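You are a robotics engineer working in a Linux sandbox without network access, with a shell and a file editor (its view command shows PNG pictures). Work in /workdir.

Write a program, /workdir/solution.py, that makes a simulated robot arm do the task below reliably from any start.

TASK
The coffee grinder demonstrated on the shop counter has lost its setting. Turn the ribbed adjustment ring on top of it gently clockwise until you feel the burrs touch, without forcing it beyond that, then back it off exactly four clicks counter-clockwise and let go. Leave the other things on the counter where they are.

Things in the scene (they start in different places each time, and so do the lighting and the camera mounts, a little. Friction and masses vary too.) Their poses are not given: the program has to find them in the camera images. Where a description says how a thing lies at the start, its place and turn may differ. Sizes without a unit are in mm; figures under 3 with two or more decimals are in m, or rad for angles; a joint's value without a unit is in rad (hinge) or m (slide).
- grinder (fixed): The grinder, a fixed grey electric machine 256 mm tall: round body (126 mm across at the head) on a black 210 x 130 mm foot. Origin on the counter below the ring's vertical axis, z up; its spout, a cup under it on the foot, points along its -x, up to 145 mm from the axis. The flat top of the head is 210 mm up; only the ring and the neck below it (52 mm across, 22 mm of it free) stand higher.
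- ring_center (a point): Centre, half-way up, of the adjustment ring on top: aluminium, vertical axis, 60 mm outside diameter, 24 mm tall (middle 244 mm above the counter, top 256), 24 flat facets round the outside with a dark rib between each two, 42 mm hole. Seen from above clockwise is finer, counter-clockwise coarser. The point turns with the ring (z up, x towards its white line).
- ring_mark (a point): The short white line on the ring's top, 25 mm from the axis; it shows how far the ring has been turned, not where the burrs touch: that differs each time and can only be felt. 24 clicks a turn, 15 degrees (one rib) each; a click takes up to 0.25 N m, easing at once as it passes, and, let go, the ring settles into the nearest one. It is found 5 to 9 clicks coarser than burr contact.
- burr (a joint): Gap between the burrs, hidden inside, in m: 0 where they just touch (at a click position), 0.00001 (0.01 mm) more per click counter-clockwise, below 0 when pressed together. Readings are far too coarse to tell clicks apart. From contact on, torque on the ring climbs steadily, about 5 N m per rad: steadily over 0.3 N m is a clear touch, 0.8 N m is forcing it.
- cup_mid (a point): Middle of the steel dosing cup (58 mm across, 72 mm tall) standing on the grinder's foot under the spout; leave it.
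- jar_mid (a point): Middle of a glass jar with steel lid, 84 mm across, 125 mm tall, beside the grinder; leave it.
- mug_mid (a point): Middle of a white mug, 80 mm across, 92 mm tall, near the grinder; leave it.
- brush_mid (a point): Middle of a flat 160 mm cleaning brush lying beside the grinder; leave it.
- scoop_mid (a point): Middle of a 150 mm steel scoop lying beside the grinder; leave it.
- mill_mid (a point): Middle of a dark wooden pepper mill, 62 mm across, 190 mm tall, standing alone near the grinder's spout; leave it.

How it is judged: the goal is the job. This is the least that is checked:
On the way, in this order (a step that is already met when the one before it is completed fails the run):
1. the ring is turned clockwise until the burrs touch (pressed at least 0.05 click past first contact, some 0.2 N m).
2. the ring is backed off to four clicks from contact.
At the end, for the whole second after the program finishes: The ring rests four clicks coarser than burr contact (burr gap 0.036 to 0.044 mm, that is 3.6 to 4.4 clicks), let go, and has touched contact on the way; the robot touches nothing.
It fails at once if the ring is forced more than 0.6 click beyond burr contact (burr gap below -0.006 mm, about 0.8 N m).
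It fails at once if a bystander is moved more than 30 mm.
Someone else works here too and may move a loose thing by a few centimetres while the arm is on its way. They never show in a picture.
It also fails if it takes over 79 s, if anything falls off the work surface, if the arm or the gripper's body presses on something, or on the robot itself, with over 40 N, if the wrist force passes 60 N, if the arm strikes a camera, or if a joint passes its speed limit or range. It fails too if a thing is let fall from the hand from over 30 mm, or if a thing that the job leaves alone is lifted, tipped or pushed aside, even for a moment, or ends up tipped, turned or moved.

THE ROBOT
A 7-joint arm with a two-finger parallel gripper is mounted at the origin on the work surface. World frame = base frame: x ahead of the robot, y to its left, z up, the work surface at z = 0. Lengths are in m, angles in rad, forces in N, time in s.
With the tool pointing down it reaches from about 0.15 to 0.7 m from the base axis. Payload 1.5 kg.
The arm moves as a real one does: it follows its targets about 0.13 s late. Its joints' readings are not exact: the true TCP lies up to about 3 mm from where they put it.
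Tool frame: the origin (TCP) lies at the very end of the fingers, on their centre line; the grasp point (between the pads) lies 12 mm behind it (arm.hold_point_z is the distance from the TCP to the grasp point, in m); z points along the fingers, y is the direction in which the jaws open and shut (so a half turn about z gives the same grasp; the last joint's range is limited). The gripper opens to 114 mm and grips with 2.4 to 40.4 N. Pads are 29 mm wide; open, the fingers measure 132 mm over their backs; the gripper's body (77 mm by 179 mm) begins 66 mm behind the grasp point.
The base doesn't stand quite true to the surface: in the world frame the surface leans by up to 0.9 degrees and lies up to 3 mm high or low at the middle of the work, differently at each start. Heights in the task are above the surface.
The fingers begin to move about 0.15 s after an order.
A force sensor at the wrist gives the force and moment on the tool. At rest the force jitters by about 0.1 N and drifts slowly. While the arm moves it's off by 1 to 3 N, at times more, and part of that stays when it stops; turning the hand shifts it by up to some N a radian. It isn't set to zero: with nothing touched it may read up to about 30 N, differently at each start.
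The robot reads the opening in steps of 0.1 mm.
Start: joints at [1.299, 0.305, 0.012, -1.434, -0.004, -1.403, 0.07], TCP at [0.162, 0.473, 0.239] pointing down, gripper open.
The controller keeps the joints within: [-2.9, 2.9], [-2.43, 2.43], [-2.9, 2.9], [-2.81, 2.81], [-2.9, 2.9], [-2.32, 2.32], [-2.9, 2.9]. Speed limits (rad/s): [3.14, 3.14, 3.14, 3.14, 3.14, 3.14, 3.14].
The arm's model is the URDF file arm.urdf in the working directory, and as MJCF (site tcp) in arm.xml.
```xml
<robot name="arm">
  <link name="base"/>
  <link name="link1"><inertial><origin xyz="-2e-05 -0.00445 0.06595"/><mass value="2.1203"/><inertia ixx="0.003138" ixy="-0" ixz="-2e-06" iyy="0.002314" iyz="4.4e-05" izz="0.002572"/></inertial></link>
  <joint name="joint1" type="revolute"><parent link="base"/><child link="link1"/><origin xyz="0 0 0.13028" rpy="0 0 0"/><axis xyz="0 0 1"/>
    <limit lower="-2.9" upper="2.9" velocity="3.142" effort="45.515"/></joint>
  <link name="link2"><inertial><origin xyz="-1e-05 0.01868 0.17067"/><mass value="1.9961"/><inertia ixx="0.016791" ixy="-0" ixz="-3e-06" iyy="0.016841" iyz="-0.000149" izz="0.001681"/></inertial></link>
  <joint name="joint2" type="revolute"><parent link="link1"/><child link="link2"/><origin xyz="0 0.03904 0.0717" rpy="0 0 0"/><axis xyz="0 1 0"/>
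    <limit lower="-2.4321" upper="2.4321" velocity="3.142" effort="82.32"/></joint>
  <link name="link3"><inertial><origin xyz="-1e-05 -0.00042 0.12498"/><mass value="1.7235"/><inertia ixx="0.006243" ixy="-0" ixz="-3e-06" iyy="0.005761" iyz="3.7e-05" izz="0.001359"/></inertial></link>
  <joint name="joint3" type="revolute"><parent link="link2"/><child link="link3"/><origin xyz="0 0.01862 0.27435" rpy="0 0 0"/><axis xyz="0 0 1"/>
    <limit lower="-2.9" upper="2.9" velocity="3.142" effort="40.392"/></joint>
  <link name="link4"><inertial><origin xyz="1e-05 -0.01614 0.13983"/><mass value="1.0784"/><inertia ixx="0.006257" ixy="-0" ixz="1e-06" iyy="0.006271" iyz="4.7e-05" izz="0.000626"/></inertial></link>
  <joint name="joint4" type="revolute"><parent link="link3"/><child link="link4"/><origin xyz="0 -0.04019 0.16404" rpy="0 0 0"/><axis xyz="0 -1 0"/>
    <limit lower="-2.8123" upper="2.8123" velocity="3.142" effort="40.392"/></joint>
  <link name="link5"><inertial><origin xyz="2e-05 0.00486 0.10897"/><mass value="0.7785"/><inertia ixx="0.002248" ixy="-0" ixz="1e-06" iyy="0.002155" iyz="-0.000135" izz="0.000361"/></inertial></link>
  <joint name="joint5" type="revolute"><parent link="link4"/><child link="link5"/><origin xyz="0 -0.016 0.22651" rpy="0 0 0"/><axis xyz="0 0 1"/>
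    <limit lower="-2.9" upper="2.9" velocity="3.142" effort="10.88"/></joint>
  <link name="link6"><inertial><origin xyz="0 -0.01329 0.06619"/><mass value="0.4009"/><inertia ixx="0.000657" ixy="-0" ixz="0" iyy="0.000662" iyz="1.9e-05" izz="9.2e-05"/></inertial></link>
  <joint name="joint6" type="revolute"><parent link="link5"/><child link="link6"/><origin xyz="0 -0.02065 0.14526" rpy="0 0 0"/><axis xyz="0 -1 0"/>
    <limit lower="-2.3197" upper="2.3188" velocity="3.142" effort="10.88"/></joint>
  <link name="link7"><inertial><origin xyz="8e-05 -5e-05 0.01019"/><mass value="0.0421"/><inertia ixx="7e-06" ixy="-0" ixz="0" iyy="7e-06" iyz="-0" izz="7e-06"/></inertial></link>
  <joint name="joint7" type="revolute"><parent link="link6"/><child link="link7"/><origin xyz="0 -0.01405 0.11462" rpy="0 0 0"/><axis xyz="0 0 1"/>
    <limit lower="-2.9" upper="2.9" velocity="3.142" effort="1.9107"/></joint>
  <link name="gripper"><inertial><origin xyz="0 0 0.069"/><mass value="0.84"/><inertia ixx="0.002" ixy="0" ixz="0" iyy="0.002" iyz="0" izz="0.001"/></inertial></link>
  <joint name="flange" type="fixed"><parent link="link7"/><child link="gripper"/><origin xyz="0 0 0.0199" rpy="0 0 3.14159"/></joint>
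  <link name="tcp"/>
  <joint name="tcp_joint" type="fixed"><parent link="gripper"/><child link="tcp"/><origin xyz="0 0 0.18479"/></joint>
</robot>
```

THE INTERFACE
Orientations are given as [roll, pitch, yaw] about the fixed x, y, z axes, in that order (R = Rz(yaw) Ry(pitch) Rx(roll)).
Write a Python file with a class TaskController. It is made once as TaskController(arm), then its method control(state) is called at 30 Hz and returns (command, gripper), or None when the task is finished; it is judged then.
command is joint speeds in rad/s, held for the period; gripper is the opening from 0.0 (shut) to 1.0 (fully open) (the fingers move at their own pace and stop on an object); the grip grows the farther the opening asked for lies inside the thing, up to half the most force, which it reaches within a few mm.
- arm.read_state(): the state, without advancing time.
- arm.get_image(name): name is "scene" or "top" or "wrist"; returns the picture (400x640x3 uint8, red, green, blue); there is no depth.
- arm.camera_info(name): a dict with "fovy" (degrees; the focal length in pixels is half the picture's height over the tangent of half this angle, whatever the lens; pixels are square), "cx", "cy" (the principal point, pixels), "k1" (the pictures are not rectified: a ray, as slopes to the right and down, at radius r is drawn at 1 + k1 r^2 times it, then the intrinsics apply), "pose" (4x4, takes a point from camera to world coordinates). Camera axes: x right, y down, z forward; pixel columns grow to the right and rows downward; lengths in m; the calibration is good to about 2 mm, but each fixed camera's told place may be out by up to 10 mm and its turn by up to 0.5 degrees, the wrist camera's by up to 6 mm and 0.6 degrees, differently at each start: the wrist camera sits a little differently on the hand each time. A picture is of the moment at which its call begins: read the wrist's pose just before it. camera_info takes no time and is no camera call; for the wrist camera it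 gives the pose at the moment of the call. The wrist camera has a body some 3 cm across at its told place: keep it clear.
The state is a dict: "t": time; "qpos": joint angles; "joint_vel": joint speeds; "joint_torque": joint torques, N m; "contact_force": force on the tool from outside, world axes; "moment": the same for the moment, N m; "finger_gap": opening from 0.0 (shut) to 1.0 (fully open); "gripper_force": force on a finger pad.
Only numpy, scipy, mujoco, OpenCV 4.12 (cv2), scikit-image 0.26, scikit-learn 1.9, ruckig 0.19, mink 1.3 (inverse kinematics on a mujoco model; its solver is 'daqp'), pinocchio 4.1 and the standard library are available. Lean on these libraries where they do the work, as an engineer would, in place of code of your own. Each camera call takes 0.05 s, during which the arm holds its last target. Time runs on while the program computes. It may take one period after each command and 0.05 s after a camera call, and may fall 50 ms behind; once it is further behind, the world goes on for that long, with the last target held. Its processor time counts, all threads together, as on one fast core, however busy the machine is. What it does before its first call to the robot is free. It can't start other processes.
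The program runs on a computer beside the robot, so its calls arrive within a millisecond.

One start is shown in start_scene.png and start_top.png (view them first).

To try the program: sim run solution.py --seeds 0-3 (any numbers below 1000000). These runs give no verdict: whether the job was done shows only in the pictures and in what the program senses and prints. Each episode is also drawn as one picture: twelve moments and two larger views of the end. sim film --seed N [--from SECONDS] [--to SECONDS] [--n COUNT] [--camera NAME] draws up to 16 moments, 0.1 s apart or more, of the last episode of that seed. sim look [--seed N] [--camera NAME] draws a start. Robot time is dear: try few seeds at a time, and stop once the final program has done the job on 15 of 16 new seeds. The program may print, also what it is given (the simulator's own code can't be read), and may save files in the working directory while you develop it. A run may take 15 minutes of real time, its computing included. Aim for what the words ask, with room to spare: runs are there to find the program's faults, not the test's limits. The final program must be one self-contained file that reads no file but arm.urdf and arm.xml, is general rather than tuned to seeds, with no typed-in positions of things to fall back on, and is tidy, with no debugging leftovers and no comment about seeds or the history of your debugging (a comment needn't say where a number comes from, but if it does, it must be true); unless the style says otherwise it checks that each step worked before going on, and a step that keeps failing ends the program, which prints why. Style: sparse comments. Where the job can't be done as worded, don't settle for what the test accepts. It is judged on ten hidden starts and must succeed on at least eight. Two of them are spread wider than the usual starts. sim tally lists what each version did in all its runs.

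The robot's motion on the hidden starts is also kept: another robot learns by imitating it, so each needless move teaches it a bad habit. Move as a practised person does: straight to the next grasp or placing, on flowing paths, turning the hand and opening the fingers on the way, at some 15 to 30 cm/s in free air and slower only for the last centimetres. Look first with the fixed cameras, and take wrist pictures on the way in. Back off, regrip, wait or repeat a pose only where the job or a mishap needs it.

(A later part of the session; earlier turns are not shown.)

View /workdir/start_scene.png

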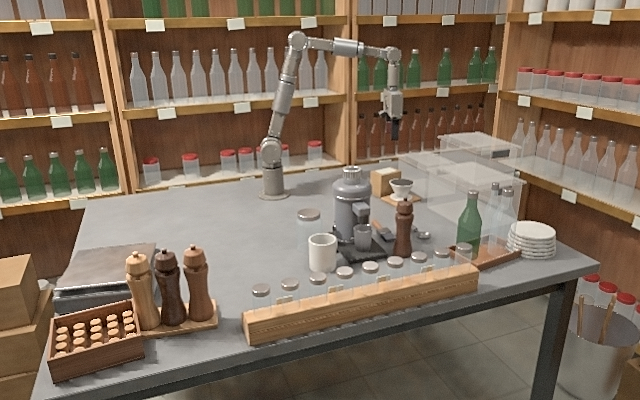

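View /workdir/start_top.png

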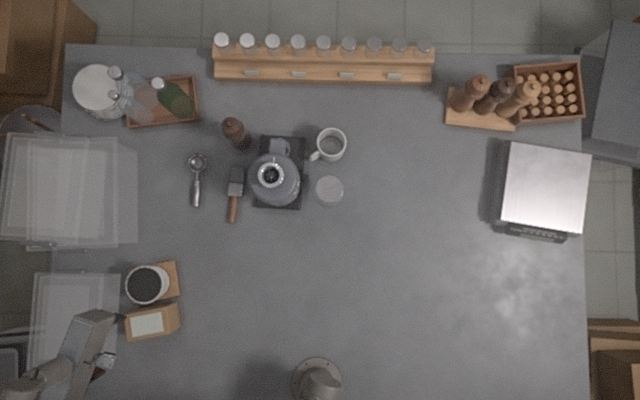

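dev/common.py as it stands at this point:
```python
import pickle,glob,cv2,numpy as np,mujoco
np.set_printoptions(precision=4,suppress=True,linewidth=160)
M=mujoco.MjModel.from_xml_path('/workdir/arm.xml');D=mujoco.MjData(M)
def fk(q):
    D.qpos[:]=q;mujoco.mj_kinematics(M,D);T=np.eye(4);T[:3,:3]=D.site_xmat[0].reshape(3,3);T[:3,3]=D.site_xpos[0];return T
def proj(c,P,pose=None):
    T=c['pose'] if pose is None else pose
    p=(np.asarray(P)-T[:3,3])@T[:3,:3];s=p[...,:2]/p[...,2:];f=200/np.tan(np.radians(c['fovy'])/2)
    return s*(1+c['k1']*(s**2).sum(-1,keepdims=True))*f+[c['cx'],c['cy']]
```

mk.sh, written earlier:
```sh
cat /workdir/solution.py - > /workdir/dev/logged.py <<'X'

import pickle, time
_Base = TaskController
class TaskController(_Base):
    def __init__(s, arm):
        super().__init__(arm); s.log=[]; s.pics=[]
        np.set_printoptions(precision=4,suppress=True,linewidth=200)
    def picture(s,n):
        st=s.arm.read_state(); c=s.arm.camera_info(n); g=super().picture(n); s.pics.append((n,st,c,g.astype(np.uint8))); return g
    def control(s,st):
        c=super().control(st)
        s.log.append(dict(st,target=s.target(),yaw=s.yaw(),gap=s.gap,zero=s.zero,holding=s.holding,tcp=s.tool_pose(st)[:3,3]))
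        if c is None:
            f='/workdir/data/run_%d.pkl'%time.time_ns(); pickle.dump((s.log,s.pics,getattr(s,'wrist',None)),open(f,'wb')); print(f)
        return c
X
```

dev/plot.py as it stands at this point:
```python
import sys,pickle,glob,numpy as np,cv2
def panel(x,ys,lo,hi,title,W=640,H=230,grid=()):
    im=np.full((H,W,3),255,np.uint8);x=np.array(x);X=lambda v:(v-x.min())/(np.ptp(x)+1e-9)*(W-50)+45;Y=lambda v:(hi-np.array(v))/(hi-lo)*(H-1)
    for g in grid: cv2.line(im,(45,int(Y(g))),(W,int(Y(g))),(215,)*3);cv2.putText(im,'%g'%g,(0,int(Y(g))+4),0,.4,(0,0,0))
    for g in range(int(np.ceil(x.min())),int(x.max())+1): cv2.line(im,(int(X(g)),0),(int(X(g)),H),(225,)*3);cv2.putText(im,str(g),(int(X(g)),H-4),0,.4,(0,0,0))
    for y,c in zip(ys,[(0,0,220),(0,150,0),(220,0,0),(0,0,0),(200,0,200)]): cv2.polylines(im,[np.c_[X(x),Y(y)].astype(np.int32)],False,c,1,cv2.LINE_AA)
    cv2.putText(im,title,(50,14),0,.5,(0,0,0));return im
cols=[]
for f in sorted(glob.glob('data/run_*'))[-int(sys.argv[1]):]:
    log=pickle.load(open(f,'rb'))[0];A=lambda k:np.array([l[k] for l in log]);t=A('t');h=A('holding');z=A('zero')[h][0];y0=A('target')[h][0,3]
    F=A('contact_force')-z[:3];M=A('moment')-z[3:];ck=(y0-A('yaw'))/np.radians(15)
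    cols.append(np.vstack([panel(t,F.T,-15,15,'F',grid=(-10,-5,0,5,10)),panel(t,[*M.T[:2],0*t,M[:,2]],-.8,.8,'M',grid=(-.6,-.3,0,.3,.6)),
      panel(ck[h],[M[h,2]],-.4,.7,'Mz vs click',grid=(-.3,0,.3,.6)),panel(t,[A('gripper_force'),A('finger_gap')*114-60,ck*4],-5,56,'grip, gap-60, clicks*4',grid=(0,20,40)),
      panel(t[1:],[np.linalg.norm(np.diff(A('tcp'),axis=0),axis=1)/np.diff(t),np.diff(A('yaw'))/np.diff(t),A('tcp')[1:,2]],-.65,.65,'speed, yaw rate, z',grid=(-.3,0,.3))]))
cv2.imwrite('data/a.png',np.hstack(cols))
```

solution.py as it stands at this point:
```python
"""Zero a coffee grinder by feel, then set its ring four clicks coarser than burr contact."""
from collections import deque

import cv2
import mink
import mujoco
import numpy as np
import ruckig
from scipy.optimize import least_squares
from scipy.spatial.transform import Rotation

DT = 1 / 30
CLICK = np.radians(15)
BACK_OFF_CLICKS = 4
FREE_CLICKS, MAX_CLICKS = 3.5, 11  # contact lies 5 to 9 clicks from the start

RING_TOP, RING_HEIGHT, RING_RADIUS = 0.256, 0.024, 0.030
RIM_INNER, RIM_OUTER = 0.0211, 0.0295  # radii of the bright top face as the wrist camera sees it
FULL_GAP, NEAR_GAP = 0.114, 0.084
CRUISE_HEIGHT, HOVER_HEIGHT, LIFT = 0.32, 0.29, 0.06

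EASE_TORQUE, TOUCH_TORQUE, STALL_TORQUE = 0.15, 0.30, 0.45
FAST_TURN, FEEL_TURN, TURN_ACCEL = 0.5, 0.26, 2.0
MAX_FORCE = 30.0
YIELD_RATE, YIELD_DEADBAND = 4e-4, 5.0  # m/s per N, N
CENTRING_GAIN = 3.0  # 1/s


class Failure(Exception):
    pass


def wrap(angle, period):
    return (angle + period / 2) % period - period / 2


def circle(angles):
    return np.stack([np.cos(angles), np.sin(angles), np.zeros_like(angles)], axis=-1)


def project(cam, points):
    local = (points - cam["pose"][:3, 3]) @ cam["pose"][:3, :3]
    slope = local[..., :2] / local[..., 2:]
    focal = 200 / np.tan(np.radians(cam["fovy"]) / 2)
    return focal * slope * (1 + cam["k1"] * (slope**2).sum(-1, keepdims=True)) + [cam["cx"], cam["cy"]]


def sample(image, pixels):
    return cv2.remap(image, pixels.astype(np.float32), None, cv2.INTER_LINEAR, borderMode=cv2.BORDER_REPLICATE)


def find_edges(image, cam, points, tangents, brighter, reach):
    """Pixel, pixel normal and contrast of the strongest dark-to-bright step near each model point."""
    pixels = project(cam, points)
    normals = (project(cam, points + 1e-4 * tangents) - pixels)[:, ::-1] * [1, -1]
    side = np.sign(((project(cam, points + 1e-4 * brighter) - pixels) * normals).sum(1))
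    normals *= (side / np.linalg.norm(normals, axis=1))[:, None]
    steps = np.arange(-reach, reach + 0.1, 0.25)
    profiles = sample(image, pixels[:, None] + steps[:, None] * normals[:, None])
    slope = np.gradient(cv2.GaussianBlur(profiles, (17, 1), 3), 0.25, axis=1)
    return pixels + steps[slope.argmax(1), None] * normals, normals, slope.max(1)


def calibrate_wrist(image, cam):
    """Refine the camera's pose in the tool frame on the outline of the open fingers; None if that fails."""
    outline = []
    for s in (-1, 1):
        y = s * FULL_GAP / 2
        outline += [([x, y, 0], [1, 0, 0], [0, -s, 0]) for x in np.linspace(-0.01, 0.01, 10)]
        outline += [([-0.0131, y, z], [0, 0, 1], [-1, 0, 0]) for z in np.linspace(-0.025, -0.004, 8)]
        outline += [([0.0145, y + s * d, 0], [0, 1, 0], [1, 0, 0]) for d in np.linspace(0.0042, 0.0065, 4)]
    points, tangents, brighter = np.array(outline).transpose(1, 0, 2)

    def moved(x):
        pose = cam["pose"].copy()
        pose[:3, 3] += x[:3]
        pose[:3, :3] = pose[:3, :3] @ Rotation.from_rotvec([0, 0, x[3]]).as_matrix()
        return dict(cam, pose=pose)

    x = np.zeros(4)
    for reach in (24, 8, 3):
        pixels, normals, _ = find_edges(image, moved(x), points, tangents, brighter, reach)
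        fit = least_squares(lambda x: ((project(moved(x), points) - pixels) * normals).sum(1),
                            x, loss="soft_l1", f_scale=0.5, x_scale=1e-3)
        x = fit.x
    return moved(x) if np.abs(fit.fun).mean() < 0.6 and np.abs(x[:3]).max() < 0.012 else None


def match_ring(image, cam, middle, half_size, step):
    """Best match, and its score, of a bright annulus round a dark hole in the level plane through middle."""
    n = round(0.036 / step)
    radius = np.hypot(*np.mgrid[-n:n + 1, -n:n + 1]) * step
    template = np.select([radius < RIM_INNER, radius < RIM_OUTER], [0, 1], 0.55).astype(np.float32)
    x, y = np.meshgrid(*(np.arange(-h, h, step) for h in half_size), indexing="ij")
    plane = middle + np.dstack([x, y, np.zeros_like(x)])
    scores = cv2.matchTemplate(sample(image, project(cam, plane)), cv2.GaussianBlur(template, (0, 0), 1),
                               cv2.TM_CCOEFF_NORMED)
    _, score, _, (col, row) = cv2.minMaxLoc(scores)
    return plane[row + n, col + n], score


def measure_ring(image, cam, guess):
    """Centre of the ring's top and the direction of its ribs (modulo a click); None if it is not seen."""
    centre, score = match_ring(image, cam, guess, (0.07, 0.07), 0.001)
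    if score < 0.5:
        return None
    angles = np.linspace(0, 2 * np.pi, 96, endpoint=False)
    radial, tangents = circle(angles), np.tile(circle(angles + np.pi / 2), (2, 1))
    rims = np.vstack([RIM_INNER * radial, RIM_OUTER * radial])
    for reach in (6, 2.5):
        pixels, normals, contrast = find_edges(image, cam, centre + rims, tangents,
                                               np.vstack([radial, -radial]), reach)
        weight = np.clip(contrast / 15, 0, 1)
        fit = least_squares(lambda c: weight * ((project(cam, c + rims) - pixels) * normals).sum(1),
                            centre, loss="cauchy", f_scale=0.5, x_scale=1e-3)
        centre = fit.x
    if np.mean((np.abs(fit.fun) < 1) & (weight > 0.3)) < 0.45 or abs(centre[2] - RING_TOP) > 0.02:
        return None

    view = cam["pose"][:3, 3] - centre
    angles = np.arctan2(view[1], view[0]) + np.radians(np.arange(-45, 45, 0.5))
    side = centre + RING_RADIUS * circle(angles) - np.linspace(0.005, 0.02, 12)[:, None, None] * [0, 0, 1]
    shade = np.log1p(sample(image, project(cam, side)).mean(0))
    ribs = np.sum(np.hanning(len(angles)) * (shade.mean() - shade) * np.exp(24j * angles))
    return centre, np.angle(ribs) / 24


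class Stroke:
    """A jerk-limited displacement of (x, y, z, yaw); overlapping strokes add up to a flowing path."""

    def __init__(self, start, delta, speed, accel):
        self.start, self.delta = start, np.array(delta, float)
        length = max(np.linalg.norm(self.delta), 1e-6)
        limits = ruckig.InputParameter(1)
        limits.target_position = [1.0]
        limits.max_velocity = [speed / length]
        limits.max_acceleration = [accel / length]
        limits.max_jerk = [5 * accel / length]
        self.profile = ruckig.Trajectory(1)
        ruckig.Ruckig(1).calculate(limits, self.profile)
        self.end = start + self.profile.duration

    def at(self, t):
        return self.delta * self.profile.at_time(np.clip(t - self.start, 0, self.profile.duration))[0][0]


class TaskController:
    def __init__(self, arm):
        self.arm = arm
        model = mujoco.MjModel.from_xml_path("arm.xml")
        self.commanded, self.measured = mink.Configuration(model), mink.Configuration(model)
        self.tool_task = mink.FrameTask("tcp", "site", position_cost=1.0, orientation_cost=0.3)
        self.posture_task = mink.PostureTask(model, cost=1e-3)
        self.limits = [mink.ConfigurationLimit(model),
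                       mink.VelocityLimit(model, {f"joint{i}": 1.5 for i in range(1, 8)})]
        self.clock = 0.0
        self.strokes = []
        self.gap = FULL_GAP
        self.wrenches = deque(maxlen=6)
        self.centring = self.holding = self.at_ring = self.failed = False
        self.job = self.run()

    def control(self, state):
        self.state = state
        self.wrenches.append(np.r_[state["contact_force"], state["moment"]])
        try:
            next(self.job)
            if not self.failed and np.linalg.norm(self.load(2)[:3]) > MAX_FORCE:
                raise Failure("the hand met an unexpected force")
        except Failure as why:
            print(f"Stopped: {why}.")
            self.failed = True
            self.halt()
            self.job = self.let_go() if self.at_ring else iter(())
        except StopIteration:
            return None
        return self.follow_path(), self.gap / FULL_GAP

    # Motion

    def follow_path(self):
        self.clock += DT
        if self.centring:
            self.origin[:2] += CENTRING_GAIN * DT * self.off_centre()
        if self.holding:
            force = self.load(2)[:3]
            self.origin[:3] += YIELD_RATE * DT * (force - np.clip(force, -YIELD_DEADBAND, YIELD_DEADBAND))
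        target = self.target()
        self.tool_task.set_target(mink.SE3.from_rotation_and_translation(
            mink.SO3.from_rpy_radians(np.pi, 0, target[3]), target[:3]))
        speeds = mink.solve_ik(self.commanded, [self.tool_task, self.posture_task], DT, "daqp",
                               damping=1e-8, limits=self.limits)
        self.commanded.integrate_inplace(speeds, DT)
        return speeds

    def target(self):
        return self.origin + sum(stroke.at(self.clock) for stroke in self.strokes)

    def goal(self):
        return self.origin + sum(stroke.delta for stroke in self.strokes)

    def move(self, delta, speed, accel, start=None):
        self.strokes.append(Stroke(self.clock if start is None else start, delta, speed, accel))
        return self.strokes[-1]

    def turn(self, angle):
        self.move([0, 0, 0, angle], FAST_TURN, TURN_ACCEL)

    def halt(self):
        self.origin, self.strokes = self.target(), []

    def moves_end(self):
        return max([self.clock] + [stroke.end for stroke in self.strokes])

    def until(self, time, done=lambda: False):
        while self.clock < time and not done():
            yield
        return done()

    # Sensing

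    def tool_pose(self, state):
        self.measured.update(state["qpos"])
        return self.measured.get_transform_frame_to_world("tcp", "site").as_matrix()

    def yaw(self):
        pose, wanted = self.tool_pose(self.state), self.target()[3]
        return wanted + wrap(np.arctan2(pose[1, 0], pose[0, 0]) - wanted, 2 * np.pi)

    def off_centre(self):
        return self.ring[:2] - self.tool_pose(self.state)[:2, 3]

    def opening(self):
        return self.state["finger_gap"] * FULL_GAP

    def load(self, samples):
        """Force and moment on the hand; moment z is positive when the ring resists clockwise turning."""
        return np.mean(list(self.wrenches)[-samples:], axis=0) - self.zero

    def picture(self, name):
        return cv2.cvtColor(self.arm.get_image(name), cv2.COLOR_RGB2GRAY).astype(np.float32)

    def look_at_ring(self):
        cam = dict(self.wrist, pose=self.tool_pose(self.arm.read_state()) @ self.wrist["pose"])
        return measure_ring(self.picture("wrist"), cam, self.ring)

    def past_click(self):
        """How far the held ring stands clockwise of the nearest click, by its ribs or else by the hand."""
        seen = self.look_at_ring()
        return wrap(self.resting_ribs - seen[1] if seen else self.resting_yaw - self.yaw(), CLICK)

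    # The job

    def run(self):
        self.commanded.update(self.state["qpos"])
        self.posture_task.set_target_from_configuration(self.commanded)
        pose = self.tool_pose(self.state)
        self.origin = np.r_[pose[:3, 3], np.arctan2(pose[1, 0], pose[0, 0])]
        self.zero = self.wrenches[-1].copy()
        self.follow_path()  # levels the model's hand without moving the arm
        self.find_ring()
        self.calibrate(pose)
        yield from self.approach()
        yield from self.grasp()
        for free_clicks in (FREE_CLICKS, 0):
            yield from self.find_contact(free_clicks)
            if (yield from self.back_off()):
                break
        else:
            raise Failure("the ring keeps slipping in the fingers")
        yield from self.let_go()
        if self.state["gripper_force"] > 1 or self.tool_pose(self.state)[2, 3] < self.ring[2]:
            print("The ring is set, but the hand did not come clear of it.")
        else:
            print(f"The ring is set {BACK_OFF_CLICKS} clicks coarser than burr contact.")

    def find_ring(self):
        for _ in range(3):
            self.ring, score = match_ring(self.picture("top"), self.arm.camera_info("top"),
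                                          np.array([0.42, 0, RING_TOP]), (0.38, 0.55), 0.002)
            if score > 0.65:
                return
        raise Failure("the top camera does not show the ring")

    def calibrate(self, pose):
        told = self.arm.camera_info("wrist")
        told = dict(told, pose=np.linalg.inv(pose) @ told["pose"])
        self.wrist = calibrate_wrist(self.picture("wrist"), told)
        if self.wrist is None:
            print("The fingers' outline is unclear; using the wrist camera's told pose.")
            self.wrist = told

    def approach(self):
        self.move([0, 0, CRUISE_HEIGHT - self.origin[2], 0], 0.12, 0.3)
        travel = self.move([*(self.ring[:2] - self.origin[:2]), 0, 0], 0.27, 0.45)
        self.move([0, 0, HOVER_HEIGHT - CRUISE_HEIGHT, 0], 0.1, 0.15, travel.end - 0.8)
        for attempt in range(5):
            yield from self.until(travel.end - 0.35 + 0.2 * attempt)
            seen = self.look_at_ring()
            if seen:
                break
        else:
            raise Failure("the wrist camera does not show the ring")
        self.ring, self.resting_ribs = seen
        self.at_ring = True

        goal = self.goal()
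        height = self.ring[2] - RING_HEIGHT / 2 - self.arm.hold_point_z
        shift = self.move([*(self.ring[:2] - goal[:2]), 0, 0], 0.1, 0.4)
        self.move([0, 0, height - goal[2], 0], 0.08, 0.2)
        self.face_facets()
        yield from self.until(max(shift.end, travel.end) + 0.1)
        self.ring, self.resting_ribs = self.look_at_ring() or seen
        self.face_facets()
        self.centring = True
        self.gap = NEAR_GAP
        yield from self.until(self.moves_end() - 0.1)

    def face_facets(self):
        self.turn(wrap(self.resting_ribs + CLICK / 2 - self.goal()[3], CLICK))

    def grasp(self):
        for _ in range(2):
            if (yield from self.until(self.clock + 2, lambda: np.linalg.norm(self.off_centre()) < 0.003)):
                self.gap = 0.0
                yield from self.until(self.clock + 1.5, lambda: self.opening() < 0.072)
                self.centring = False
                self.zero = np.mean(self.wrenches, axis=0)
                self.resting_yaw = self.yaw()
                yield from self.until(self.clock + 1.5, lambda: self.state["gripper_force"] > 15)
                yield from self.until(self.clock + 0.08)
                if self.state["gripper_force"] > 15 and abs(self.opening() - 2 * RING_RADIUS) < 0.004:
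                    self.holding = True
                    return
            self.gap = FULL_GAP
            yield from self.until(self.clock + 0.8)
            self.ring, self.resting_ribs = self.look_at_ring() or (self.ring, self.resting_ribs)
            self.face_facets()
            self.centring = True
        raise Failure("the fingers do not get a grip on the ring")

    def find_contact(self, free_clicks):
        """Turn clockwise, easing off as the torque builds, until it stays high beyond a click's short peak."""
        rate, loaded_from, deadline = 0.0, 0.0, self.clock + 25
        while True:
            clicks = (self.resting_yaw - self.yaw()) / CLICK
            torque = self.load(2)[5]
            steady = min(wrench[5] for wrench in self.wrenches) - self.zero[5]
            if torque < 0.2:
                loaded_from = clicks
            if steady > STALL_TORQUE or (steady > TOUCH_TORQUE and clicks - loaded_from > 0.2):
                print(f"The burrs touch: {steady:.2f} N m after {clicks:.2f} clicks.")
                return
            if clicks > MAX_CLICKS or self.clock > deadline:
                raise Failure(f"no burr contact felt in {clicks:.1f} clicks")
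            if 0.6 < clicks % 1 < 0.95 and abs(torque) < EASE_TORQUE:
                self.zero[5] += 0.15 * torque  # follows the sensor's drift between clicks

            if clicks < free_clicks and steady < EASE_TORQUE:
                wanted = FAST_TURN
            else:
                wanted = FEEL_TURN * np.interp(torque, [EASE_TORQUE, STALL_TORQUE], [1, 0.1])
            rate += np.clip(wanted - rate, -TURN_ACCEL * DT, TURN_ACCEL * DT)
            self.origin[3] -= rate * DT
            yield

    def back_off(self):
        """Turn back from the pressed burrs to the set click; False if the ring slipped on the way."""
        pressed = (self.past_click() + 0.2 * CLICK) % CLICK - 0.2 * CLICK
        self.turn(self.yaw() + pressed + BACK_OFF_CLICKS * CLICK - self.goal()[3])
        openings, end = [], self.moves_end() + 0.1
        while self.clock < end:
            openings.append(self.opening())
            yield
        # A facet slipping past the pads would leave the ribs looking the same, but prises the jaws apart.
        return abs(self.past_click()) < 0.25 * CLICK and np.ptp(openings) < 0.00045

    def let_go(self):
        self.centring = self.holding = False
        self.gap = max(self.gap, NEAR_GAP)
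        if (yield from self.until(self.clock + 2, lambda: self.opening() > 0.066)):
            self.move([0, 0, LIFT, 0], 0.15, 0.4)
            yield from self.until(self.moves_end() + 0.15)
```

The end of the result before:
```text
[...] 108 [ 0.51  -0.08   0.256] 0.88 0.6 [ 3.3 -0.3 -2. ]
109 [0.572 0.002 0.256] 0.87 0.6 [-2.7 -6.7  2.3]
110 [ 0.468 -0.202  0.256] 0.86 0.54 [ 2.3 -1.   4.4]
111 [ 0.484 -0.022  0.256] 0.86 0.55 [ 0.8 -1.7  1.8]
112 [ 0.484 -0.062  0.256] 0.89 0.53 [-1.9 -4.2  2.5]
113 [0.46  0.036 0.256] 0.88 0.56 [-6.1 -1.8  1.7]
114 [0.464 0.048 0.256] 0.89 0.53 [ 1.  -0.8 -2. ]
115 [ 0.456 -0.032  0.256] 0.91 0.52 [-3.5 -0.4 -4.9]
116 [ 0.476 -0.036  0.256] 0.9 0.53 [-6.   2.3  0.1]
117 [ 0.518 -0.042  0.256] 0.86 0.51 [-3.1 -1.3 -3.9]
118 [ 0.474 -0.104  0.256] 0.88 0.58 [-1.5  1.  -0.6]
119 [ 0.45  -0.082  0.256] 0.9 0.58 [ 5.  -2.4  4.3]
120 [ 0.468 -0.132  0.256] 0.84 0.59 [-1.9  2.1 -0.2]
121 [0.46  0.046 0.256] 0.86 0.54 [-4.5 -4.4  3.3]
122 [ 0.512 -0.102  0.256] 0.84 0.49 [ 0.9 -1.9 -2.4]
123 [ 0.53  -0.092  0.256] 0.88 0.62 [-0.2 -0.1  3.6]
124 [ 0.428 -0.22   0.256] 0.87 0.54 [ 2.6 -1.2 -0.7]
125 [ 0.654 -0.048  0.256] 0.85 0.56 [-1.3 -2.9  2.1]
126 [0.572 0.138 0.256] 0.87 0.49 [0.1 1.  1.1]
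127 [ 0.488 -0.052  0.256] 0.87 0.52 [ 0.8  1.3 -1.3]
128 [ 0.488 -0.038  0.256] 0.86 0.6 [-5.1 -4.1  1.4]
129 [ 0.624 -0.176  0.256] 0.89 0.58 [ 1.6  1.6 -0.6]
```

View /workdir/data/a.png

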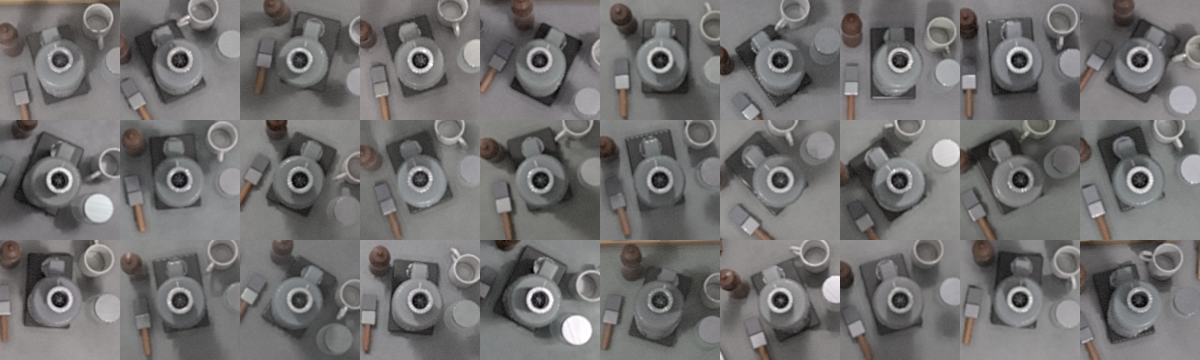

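```bash
cd /workdir; python3 - <<'E'
s=open('solution.py').read()
s=s.replace('''from_xml_path("arm.xml")
''','''from_xml_path("arm.xml")
        model.joint("joint4").range[1] = -0.25  # keeps the elbow bent at long reach
''')
s=s.replace("if score > 0.65:","if score > 0.7:")
open('solution.py','w').write(s)
E
sh dev/mk.sh; sim run dev/logged.py --seeds 125,129,124 && python3 dev/plot.py 3; python3 - <<'E'
import sys;sys.path.insert(0,'dev')
from common import *
for f in sorted(glob.glob('data/run_*'))[-3:]:
    log=pickle.load(open(f,'rb'))[0];q=np.array([l['qpos'] for l in log]);print(q.min(0),q.max(0),np.abs([l['cmd'] for l in log[:-1]]).max(0))
    g=np.array([l['finger_gap']*114 for l in log if l['holding']]);print(g.min(),g.max())
E
```

View /workdir/data/a.png

```text
seed 125: ran (17.83 s)
  peaks (forces smoothed over 0.04 s; joint_speed as a share of its limit): {'wrist_N': 9.05, 'joint_speed': 0.26}
  printed:
      look 3.10 [628.2 -32.1 250.4] 0.086 off [ 22.  -15.9] hand 0.0
      look 3.72 [628.3 -31.5 251.1] 0.078 off [-1.4  2.3] hand 0.0
    The burrs touch: 0.33 N m after 8.29 clicks.
      look 12.13 [627.9 -30.5 251.1] -0.195 off [ 0.4 -1.2] hand 8.292
      past 0.273
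      look 15.05 None None off [ 0.6 -0.4] hand 4.031
      past 0.031
    The ring is set 4 clicks coarser than burr contact.
    /workdir/data/run_1799217306141940011.pkl
seed 129: ran (15.87 s)
  peaks (forces smoothed over 0.04 s; joint_speed as a share of its limit): {'wrist_N': 8.77, 'joint_speed': 0.27}
  printed:
      look 3.43 [ 626.5 -152.   252.7] 0.151 off [ 22.5 -19.5] hand 0.0
      look 4.02 [ 626.6 -151.5  252.7] 0.162 off [-0.1  0.5] hand 0.0
    The burrs touch: 0.31 N m after 6.29 clicks.
      look 10.23 [ 626.5 -150.5  253.1] -0.005 off [ 0.4 -1.8] hand 6.286
      past 0.167
      look 13.08 [ 626.7 -150.9  253.2] 0.063 off [ 0.3 -0.2] hand 2.149
      past 0.099
    The ring is set 4 clicks coarser than burr contact.
    /workdir/data/run_1799217304101665156.pkl
seed 124: ran (18.53 s)
  peaks (forces smoothed over 0.04 s; joint_speed as a share of its limit): {'wrist_N': 12.18, 'joint_speed': 0.33}
  printed:
      look 3.27 [ 426.2 -198.6  249.8] 0.345 off [ 18.2 -23. ] hand 0.0
      look 4.08 [ 426.1 -198.7  250.3] 0.348 off [0.4 3.2] hand 0.0
    The burrs touch: 0.35 N m after 9.17 clicks.
      look 12.97 [ 426.1 -197.7  251.4] 0.289 off [ 0.2 -1.4] hand 9.171
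      past 0.059
      look 15.75 [ 425.9 -197.8  251.2] 0.272 off [ 0.6 -0.9] hand 5.247
      past 0.076
    The ring is set 4 clicks coarser than burr contact.
    /workdir/data/run_1799217306806503548.pkl
seed 124 drawn, picture: /workdir/pics/film_17_124.png
seed 125 drawn, picture: /workdir/pics/film_17_125.png
seed 129 drawn, picture: /workdir/pics/film_17_129.png
3 run
[-0.2039  0.1193 -0.3108 -1.4389 -0.0271 -1.7954 -1.4095] [ 1.2974  0.7135  0.0413 -0.6873  0.1563 -1.3997  0.1749] [0.7257 0.4442 0.4013 0.7324 0.1849 0.344  0.7006]
58.788235294117655 58.788235294117655
[-0.0068  0.1731 -0.3554 -1.4388 -0.0072 -1.7529 -1.232 ] [ 1.298   0.6988  0.0146 -0.7751  0.2246 -1.4019  0.8688] [0.6607 0.3937 0.3228 0.6291 0.1341 0.3293 0.657 ]
58.788235294117655 58.788235294117655
[-0.1156 -0.056  -0.6891 -1.6097 -0.0207 -1.5957 -1.7332] [ 1.3011  0.4118  0.0147 -1.2757  0.2637 -1.3609  0.5622] [1.0471 0.3841 0.44   0.4037 0.165  0.3088 0.9413]
58.788235294117655 58.900000000000006
```

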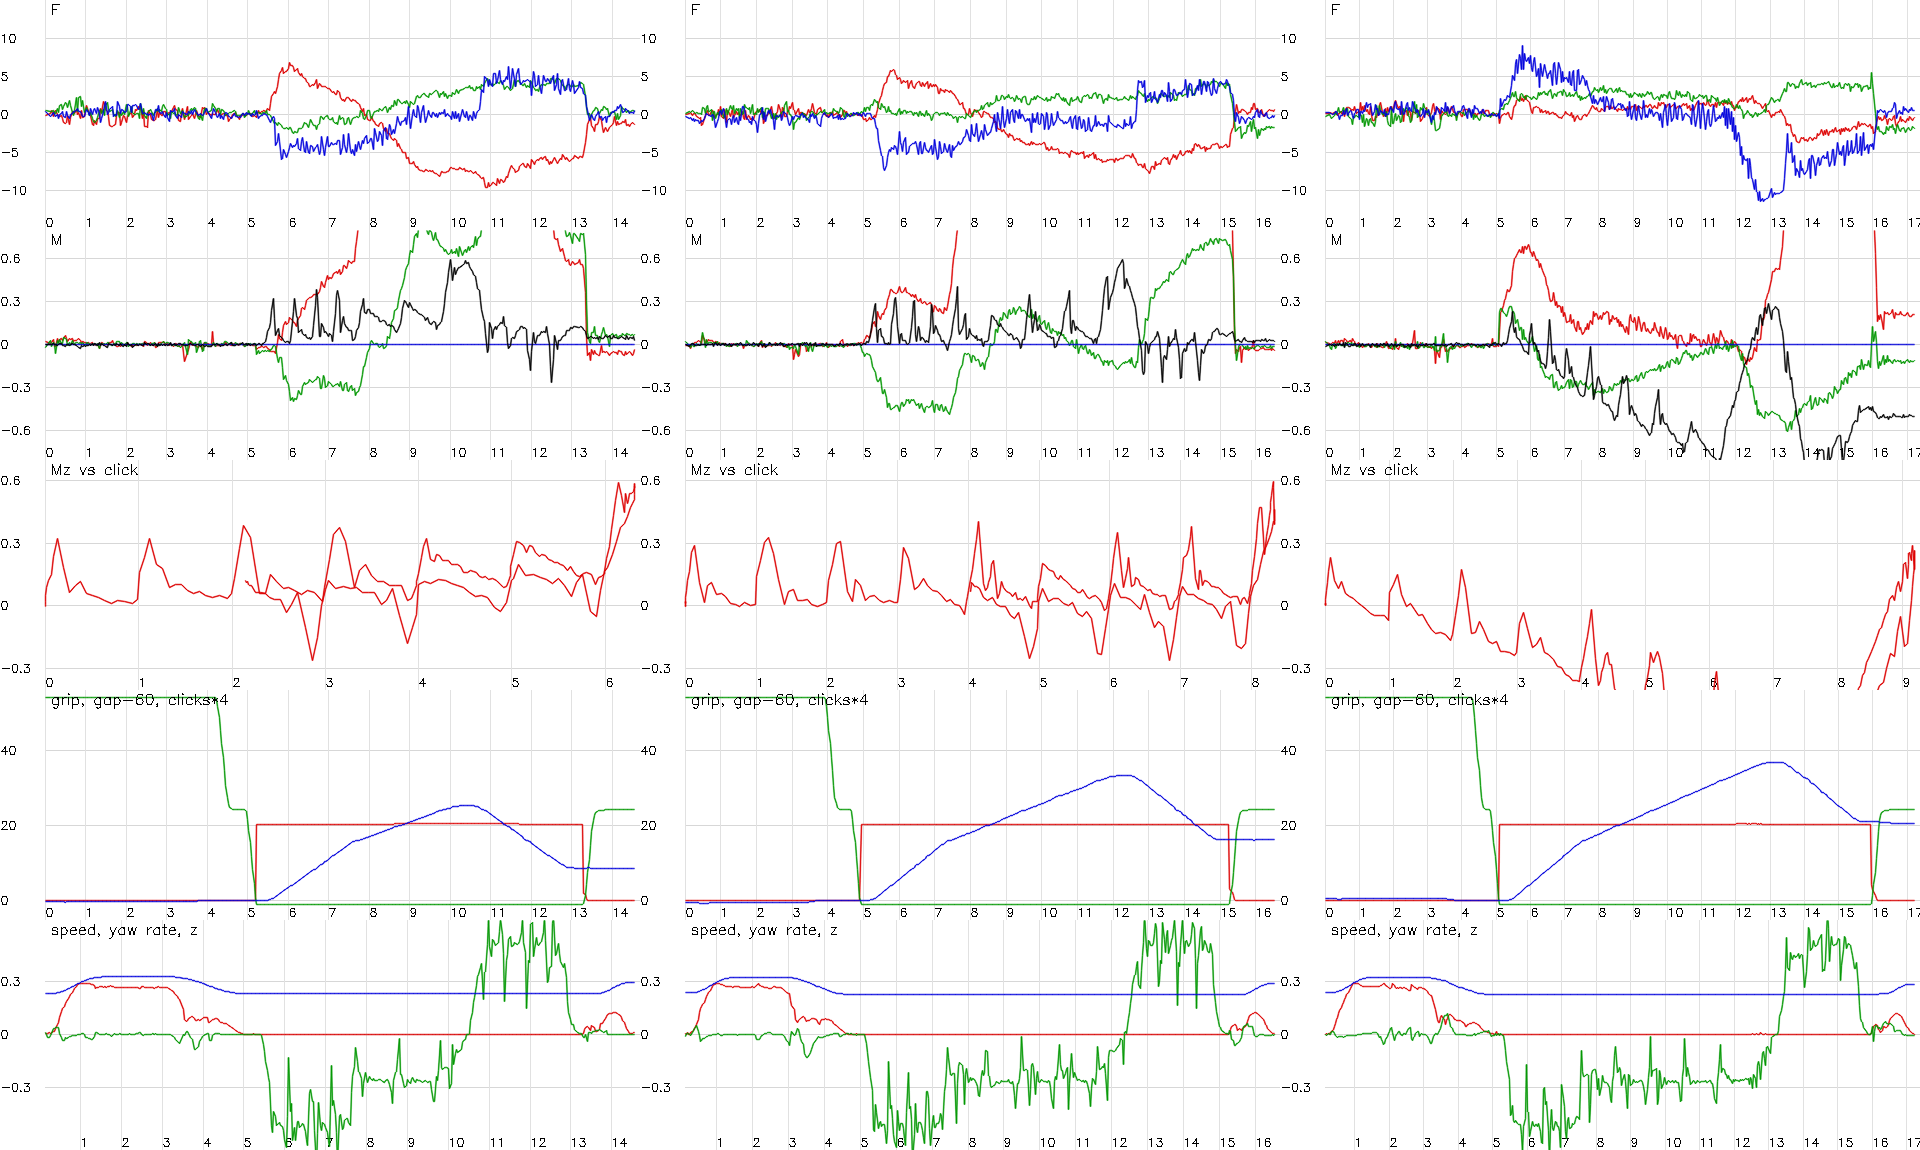

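```bash
cd /workdir; cat > dev/plot2.py <<'E'
import sys
exec(open('dev/plot.py').read().split('cols=[]')[0])
P=[]
for f in sorted(glob.glob('data/run_*'))[-int(sys.argv[1]):]:
    log=pickle.load(open(f,'rb'))[0];A=lambda k:np.array([l[k] for l in log]);h=A('holding');z=A('zero')[h][0]
    ck=(A('target')[h][0,3]-A('yaw'))/np.radians(15);h&=np.arange(len(h))<=ck.argmax()+3
    P.append(panel(ck[h],[(A('moment')[:,2]-z[5])[h],A('joint_torque')[h,6]],-.9,1.3,'Mz red, j7 green',W=950,H=330,grid=(-.6,-.3,0,.3,.6,.9)))
if len(P)%2:P.append(P[-1]*0)
cv2.imwrite('data/a.png',np.vstack([np.hstack(P[i:i+2]) for i in range(0,len(P),2)]))
E
python3 dev/plot2.py 8; python3 - <<'E'
import sys;sys.path.insert(0,'dev')
from common import *
R=[]
for f in sorted(glob.glob('data/run_*'))[-3:]:
    log,pics,w=pickle.load(open(f,'rb'));R.append(np.hstack([cv2.resize(p[3][150:,190:530],None,fx=2.5,fy=2.5,interpolation=cv2.INTER_CUBIC) for p in pics[-2:]]))
cv2.imwrite('data/b.png',np.vstack(R))
E
```

View /workdir/data/a.png

View /workdir/data/b.png

```text
Traceback (most recent call last):
  File "/workdir/dev/plot2.py", line 5, in <module>
    log=pickle.load(open(f,'rb'))[0];A=lambda k:np.array([l[k] for l in log]);h=A('holding');z=A('zero')[h][0]
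                                                                                               ~^^^^^^^^
  File "/workdir/dev/plot2.py", line 5, in <lambda>
    log=pickle.load(open(f,'rb'))[0];A=lambda k:np.array([l[k] for l in log]);h=A('holding');z=A('zero')[h][0]
                                                ~~~~~~~~^^^^^^^^^^^^^^^^^^^^^
ValueError: setting an array element with a sequence. The requested array has an inhomogeneous shape after 1 dimensions. The detected shape was (353,) + inhomogeneous part.
```

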